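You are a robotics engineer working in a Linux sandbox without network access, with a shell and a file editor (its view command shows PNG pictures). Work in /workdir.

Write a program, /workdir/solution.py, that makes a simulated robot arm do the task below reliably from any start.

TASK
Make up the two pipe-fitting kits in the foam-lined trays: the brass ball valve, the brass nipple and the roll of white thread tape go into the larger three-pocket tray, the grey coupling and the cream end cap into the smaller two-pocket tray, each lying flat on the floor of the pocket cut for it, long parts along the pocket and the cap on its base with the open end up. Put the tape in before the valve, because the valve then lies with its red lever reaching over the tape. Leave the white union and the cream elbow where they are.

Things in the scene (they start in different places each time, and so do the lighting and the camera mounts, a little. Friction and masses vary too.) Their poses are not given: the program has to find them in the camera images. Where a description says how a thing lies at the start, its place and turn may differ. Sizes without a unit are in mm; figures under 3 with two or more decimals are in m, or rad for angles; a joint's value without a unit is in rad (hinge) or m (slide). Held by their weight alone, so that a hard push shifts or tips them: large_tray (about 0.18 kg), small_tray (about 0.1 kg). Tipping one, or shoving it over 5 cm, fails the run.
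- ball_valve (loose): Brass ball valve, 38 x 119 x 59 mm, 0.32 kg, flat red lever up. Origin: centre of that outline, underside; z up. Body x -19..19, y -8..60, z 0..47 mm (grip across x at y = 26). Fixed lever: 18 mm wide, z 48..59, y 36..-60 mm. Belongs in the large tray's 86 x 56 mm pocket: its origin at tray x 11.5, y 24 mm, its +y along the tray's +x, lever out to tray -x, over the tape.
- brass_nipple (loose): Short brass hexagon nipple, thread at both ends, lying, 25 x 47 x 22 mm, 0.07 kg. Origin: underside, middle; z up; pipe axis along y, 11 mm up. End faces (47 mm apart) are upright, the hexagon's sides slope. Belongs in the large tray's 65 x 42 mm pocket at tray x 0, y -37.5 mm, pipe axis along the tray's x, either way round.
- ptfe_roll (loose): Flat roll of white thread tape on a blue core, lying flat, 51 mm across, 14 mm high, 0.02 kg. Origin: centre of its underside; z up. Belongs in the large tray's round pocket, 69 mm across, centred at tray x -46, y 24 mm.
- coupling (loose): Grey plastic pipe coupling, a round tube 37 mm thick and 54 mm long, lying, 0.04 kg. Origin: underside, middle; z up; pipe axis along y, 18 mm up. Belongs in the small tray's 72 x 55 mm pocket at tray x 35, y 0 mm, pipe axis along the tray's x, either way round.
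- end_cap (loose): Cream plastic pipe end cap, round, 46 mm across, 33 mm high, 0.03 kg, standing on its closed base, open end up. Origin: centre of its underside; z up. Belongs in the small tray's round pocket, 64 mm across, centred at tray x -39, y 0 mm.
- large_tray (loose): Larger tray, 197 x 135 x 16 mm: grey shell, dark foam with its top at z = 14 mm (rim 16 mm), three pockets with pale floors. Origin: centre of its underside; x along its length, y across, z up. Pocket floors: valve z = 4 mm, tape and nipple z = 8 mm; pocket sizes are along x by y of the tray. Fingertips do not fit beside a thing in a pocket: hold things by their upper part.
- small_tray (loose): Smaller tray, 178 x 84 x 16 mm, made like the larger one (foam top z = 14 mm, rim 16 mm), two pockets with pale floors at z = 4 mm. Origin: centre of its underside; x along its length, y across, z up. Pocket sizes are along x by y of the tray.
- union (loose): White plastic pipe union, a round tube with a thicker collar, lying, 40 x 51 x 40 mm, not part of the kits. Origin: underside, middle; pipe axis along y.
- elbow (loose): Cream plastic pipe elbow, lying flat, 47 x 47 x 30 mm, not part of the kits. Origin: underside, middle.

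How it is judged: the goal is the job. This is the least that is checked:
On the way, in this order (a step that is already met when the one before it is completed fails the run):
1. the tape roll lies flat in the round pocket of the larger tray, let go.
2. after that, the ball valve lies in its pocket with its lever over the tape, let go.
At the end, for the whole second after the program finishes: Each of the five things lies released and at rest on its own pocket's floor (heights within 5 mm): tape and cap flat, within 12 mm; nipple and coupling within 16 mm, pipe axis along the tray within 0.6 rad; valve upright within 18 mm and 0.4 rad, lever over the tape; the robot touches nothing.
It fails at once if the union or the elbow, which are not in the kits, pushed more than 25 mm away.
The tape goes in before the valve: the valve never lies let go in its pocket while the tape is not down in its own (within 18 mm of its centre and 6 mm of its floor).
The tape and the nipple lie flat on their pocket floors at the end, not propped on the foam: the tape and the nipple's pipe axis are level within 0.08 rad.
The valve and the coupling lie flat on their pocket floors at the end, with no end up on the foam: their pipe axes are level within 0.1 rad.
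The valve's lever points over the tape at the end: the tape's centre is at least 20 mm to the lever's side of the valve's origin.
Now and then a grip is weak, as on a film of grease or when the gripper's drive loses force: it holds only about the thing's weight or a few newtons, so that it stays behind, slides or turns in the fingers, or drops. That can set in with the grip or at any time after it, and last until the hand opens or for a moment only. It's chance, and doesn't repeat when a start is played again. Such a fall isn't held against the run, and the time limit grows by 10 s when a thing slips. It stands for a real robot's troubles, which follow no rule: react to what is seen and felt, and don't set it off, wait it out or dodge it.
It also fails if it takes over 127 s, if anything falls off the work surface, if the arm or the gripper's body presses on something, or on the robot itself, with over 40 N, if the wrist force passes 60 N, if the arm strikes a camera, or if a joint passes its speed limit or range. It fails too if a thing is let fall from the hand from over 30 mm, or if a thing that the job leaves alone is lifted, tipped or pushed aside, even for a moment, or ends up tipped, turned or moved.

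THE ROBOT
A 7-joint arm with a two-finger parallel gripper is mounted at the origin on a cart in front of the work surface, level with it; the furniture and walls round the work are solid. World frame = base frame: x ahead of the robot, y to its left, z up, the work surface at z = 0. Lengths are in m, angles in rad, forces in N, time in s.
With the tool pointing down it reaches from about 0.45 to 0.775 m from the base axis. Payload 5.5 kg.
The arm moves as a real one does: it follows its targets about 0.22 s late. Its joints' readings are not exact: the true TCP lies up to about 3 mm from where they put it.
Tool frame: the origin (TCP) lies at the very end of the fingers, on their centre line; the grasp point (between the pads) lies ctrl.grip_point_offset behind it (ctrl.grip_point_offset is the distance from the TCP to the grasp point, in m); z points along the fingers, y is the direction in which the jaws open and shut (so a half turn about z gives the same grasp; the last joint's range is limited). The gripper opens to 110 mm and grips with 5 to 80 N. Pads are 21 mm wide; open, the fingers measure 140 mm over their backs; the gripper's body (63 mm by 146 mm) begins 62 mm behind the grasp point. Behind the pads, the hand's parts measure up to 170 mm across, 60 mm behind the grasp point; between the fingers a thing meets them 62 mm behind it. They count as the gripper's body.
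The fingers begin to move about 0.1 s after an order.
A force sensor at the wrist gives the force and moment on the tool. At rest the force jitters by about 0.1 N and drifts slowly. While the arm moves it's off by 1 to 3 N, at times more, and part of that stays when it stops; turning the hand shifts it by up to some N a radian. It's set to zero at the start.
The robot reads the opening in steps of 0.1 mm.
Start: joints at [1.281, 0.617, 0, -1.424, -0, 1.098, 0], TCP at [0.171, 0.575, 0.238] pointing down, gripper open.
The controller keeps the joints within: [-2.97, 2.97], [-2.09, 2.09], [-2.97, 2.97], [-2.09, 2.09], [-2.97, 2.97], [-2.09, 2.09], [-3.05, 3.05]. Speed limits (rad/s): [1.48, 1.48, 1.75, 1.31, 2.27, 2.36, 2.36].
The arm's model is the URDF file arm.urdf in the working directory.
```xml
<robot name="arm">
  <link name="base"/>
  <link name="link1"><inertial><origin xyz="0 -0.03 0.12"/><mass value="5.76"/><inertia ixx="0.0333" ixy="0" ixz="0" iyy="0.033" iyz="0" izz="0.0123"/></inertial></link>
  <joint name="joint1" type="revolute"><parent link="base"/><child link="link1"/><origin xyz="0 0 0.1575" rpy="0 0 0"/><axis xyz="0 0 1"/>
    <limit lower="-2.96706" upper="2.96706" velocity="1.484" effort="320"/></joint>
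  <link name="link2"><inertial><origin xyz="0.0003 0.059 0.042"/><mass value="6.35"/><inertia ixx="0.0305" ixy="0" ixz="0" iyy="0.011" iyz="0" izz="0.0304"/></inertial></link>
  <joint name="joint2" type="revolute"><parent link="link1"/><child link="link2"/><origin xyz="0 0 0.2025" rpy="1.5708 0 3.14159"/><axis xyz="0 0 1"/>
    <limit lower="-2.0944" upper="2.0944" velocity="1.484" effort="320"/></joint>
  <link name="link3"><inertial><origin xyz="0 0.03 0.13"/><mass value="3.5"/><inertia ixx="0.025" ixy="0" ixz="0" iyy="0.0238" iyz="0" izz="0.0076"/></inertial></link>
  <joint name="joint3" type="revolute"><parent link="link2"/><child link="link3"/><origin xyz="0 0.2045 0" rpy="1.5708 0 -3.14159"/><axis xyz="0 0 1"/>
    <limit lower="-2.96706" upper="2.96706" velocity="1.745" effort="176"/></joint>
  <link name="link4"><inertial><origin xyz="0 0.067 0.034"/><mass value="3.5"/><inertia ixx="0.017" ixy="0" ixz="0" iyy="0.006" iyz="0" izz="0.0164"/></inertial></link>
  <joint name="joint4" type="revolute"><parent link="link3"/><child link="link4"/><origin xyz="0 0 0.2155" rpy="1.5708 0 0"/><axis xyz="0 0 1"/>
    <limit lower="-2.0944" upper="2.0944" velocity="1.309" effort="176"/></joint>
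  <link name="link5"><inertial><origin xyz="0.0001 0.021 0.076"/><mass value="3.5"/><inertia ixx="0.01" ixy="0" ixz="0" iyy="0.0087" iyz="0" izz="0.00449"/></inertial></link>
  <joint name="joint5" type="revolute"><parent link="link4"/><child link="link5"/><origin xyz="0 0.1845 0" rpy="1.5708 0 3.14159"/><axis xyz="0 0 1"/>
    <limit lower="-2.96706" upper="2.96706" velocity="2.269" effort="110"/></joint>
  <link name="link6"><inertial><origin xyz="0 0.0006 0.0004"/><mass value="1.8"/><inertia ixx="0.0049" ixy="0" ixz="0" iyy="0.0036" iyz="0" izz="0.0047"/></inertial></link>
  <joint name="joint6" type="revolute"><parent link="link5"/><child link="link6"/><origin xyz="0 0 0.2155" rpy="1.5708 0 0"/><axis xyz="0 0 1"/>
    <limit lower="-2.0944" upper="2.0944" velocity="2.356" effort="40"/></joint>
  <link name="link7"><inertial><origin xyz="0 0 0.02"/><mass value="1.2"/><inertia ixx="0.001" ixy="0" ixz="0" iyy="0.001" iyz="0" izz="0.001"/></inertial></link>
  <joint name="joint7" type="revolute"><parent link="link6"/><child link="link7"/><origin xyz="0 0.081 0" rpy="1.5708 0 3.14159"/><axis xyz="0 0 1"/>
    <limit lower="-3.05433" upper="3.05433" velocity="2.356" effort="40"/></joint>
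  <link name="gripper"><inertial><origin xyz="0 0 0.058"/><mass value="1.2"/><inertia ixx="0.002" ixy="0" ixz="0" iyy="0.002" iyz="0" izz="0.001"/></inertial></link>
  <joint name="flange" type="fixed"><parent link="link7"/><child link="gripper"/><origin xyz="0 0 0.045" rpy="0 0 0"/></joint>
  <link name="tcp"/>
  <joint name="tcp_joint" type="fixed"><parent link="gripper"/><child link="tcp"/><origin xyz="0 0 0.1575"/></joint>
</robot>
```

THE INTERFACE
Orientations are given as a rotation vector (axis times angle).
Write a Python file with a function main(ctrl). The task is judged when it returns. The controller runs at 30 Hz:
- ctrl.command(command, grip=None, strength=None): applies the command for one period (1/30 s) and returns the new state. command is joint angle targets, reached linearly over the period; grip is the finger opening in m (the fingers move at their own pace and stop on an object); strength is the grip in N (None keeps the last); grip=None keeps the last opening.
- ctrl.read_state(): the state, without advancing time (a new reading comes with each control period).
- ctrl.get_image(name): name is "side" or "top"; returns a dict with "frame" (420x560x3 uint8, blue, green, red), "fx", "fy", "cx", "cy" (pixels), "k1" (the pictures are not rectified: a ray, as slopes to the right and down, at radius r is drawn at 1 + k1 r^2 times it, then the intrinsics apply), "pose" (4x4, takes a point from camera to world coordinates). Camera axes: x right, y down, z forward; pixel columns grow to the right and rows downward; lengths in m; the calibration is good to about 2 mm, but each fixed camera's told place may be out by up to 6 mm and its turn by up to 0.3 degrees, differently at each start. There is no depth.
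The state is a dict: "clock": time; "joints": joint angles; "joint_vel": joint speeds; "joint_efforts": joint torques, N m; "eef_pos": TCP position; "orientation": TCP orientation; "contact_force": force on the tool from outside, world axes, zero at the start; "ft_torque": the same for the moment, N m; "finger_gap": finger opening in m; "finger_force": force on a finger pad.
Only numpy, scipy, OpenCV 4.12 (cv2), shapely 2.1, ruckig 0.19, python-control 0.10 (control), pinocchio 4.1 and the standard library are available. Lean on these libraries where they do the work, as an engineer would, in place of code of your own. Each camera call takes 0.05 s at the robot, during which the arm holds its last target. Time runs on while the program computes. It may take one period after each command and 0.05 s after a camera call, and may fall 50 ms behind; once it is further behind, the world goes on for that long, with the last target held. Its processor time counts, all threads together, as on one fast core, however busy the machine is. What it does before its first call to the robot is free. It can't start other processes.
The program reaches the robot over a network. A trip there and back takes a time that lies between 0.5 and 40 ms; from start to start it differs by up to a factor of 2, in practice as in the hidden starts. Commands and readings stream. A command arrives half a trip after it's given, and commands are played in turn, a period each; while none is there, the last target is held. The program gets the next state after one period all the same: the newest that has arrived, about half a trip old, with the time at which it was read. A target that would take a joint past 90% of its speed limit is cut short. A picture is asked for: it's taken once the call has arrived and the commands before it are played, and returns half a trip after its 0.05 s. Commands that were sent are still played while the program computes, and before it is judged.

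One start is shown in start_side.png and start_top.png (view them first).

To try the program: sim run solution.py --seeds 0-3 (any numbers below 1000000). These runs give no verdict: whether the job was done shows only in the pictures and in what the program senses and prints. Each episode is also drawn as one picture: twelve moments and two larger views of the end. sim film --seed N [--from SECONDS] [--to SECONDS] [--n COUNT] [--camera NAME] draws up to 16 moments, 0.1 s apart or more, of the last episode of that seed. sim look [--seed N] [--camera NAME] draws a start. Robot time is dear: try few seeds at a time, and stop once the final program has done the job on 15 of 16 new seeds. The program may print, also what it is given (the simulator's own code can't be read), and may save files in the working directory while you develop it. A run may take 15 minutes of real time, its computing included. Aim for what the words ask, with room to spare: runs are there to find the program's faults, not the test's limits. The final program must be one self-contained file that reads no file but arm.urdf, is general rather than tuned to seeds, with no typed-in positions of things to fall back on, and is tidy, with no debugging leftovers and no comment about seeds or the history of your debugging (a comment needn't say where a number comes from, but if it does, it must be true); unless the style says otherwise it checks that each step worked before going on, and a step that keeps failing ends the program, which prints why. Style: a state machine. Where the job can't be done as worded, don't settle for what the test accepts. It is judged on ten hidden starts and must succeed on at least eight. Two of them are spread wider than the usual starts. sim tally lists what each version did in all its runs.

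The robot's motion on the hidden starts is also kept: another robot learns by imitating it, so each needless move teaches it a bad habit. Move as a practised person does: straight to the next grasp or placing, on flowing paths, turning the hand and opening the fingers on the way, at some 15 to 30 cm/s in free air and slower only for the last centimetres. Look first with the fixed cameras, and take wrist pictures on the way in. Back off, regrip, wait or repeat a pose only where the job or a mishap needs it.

View /workdir/start_side.png

View /workdir/start_top.png

```bash
cd /workdir; ls -la; sim --help; sim run --help; sim look --help; sim film --help; nproc; python3 -c "import sys; print(sys.version)"; pip list 2>/dev/null
```

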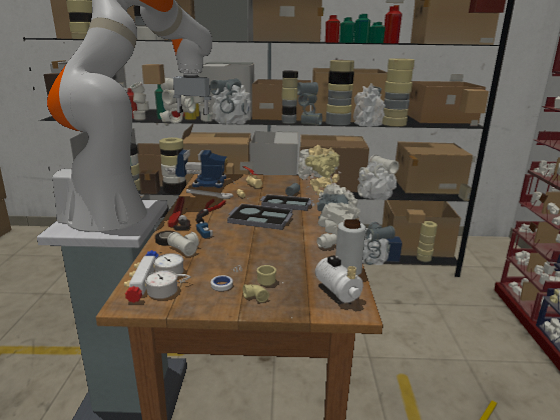

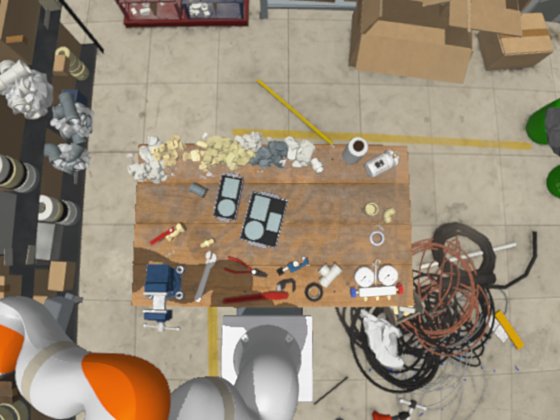

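```text
total 652
drwxr-xr-x  3 agent agent   4096 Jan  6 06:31 .
drwxr-xr-x 23 root  root    4096 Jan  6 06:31 ..
-rw-r--r--  1 agent agent   3287 Jan  1  1970 arm.urdf
drwxr-xr-x  2 agent agent   4096 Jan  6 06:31 pics
-rw-r--r--  1 agent agent 324335 Jan  1  1970 start_side.png
-rw-r--r--  1 agent agent 323504 Jan  1  1970 start_top.png
usage: sim [-h] {run,look,film,tally} ...

positional arguments:
  {run,look,film,tally}

options:
  -h, --help            show this help message and exit
usage: sim run [-h] [--seeds SEEDS] [--film] program

positional arguments:
  program

options:
  -h, --help     show this help message and exit
  --seeds SEEDS
  --film
usage: sim look [-h] [--seed SEED] [--camera CAMERA]

options:
  -h, --help       show this help message and exit
  --seed SEED
  --camera CAMERA
usage: sim film [-h] [--seed SEED] [--from START] [--to STOP] [--n N]
                [--camera CAMERA]

options:
  -h, --help       show this help message and exit
  --seed SEED
  --from START
  --to STOP
  --n N
  --camera CAMERA
4
3.13.15 (main, Aug  5 2026, 12:25:43) [GCC 15.3.0]
```

```bash
cd /workdir; mkdir -p dev data; ls pics; sim look --seed 1; sim look --seed 2 --camera top; ls -la pics; cat > dev/grab.py <<'E'
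import pickle, numpy as np, os, time
def main(ctrl):
    s=ctrl.read_state(); print(s, ctrl.grip_point_offset, [a for a in dir(ctrl) if not a.startswith('_')])
    d={n:ctrl.get_image(n) for n in ('top','side')}
    d['top2']=ctrl.get_image('top')
    for n in ('top','side'): print(n,{k:v for k,v in d[n].items() if k!='frame'})
    k=len(os.listdir('/workdir/data'))
    pickle.dump(d,open('/workdir/data/g%d_%d.pkl'%(k,int(d['top']['frame'].sum())%1000),'wb'))
E
sim run dev/grab.py --seeds 0; ls data; sim tally
```

```bash
cd /workdir; python3 -c "
import cv2
a=cv2.imread('start_top.png')[125:325,120:425]; cv2.imwrite('/tmp/a.png',cv2.resize(a,None,fx=5,fy=5,interpolation=cv2.INTER_CUBIC))
a=cv2.imread('start_side.png')[140:330,105:395]; cv2.imwrite('/tmp/b.png',cv2.resize(a,None,fx=5,fy=5,interpolation=cv2.INTER_CUBIC))"
```

View /tmp/a.png

View /tmp/b.png

```text
picture: /workdir/pics/look_1.png
picture: /workdir/pics/look_2.png
total 656
drwxr-xr-x 2 agent agent   4096 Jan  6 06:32 .
drwxr-xr-x 5 agent agent   4096 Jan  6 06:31 ..
-rw-r--r-- 1 agent agent 331000 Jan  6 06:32 look_1.png
-rw-r--r-- 1 agent agent 328202 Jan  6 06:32 look_2.png
seed 0: ran (1.47 s)
  peaks (forces smoothed over 0.04 s; joint_speed as a share of its limit): {'wrist_N': 0.03, 'joint_speed': 0.0}
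  printed:
    {'clock': 0.0, 'joints': array([ 1.28099885e+00,  6.17299568e-01,  2.22949211e-06, -1.42439918e+00,
            7.66457580e-08,  1.09829493e+00,  2.14369753e-06]), 'joint_vel': array([-0.0014343 , -0.00039871, -0.00116694,  0.00046366,  0.00045166,
            0.00190094,  0.00021109]), 'joint_efforts': array([-7.94025487e-03, -6.02201973e+01, -4.59503263e-01,  2.47846889e+01,
           -6.24209762e-01, -1.66450440e-02,  7.59951728e-03]), 'eef_pos': array([0.17146162, 0.57500806, 0.2375108 ]), 'orientation': array([-1.87663672e+00,  2.51789358e+00,  1.50207123e-03]), 'contact_force': array([0., 0., 0.]), 'ft_torque': array([-0.00189183, -0.0012237 , -0.00284561]), 'finger_force': 0.0, 'finger_gap': 0.11055000000000001} 0.0125 ['Unreachable', 'command', 'get_image', 'grip_point_offset', 'read_state']
    top {'fx': 375.55064183765364, 'fy': 375.55064183765364, 'cx': 277.66243057960503, 'cy': 207.40330680027665, 'k1': -0.08891454668588124, 'pose': array([[ 0.0026493 , -0.99239304,  0.12308144,  0.39088452],
           [-0.99999463, -0.00286634, -0.00158637, -0.01089411],
           [ 0.00192709, -0.12307658, -0.99239531,  1.3412843 ],
           [ 0.        ,  0.        ,  0.        ,  1.        ]])}
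    side {'fx': 429.69508338820043, 'fy': 429.69508338820043, 'cx': 274.83624156571926, 'cy': 207.70460552616134, 'k1': 0.0034073607319438175, 'pose': array([[ 0.9997578 , -0.02189167, -0.00225534,  0.53692403],
           [-0.00599925, -0.36969814,  0.92913255, -1.25250483],
           [-0.02117406, -0.92889399, -0.36973993,  0.52307846],
           [ 0.        ,  0.        ,  0.        ,  1.        ]])}
1 run
g0_425.pkl
version 1, dev/grab.py: 1 runs, on seeds 0; peak wrist force 0 N, highest fall 0 mm, largest shift of a thing to be left alone 0 mm
The program as it stands hasn't run.
```

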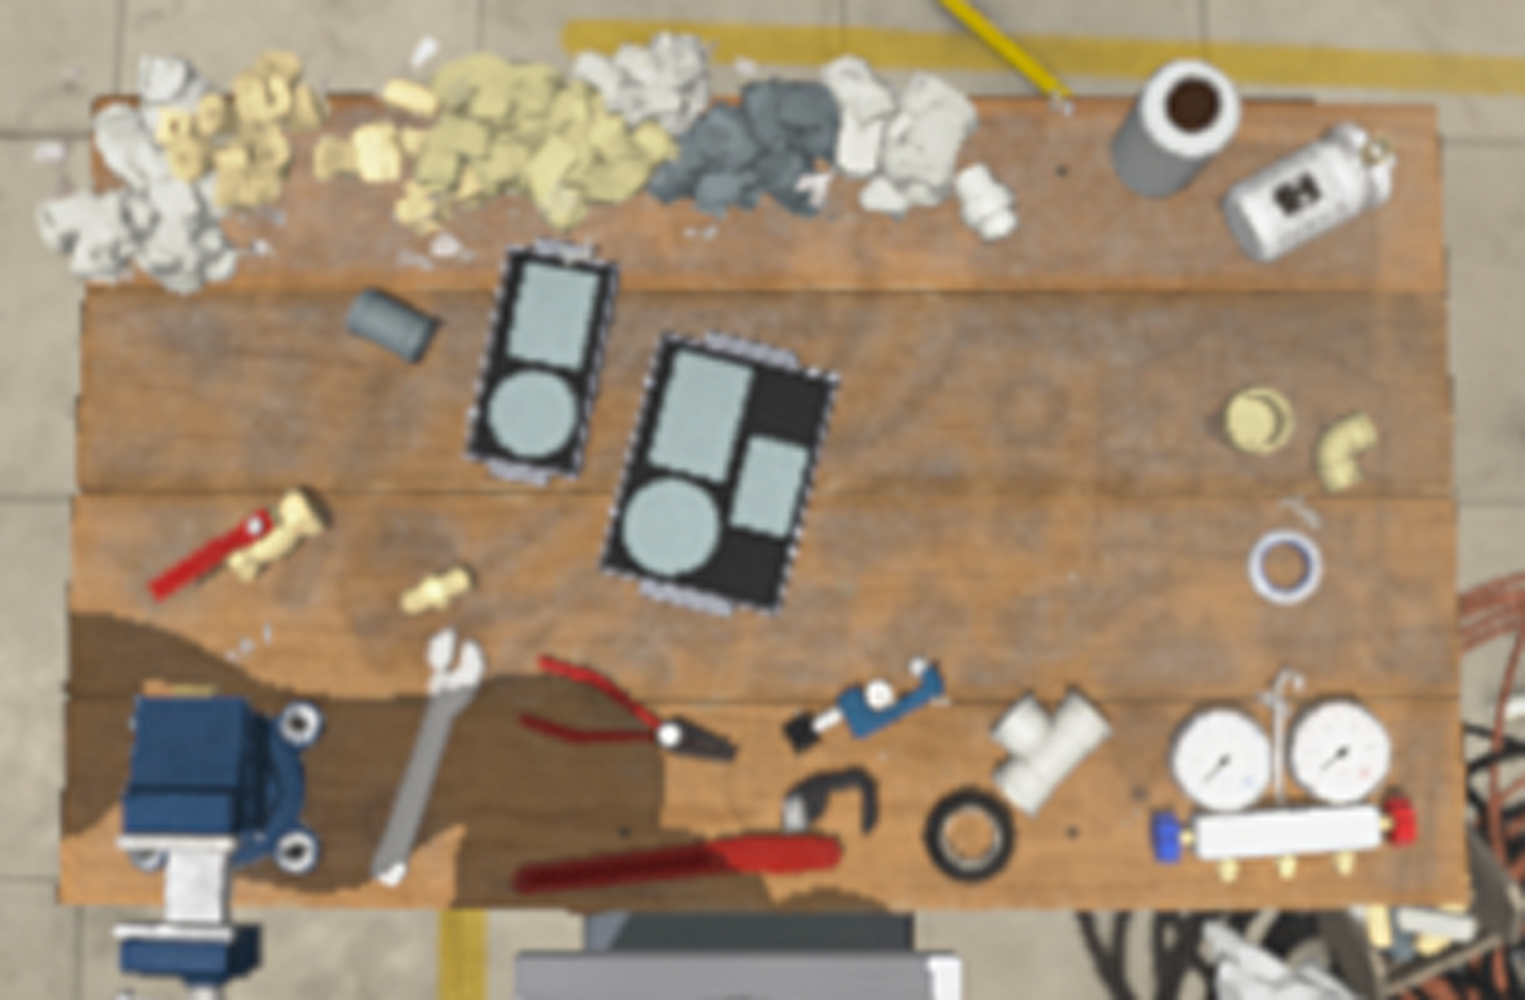

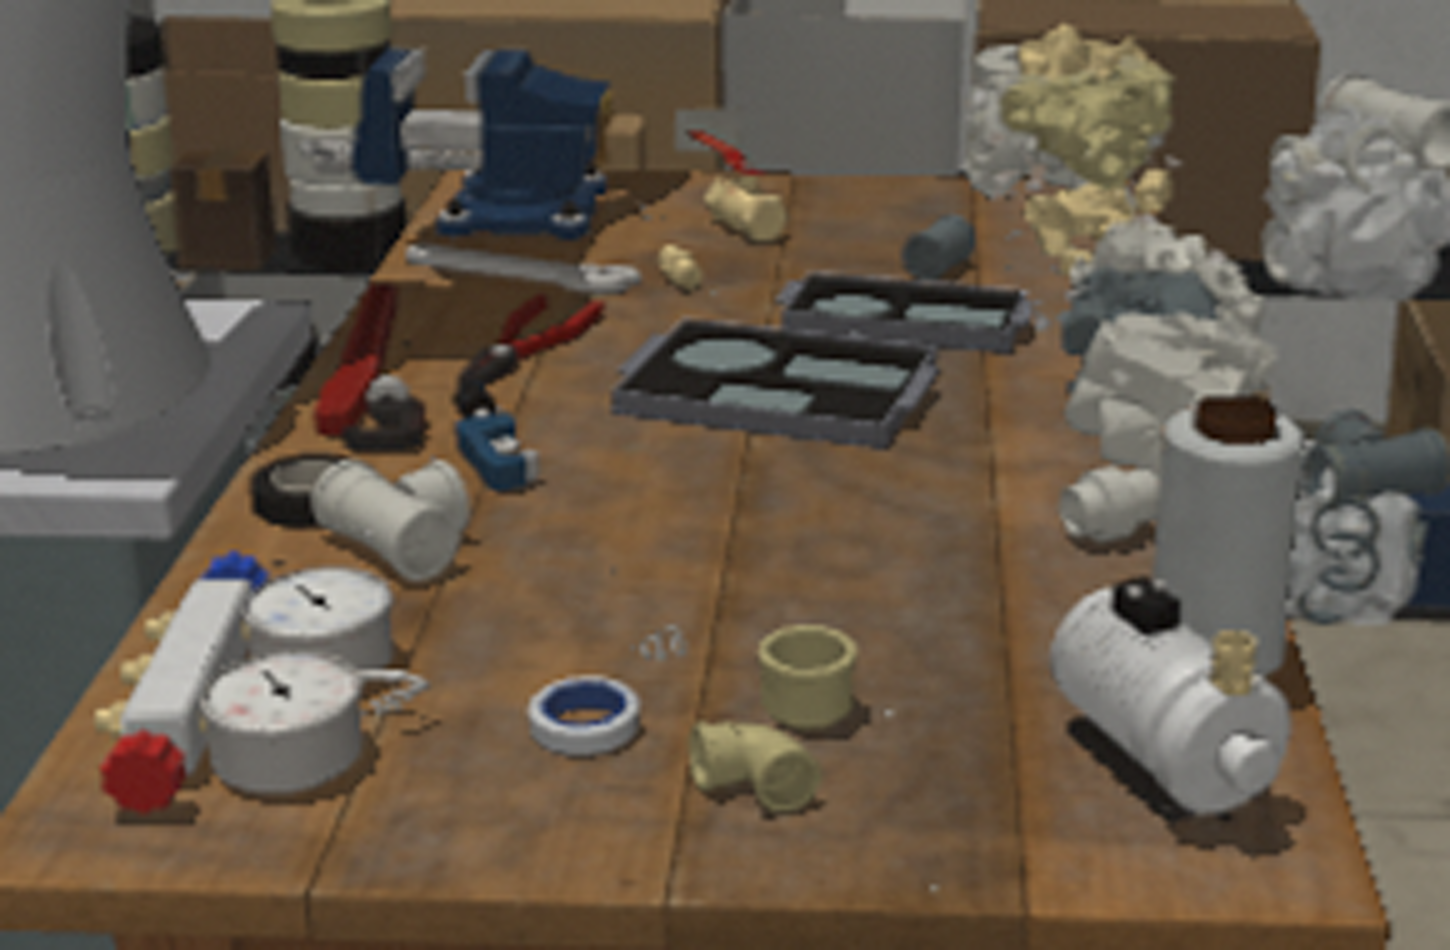

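```bash
cd /workdir; mkdir -p looks; time (for s in $(seq 0 23); do for c in top side; do sim look --seed $s --camera $c >/dev/null; cp pics/look_$s.png looks/${c}_$s.png; done; done); python3 -c "
import cv2,numpy as np
print(cv2.imread('looks/top_0.png').shape)
for k in range(2):
  ims=[cv2.resize(cv2.imread('looks/top_%d.png'%s)[115:335,110:440],None,fx=2,fy=2,interpolation=cv2.INTER_CUBIC) for s in range(12*k,12*k+12)]
  cv2.imwrite('/tmp/m%d.png'%k,np.vstack([np.hstack(ims[i:i+3]) for i in range(0,12,3)]))
"; sim tally
```

View /tmp/m0.png

View /tmp/m1.png

```text
version 1, dev/grab.py: 1 runs, on seeds 0; peak wrist force 0 N, highest fall 0 mm, largest shift of a thing to be left alone 0 mm
The program as it stands hasn't run.
cp: cannot stat 'pics/look_0.png': No such file or directory
cp: cannot stat 'pics/look_0.png': No such file or directory

real	3m6.246s
user	0m1.699s
sys	0m0.518s
[ WARN:0@0.010] global loadsave.cpp:275 findDecoder imread_('looks/top_0.png'): can't open/read file: check file path/integrity
Traceback (most recent call last):
  File "<string>", line 3, in <module>
    print(cv2.imread('looks/top_0.png').shape)
          ^^^^^^^^^^^^^^^^^^^^^^^^^^^^^^^^^^^
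AttributeError: 'NoneType' object has no attribute 'shape'
```

```text
The path /tmp/m0.png does not exist. Please provide a valid path.
```

```text
The path /tmp/m1.png does not exist. Please provide a valid path.
```

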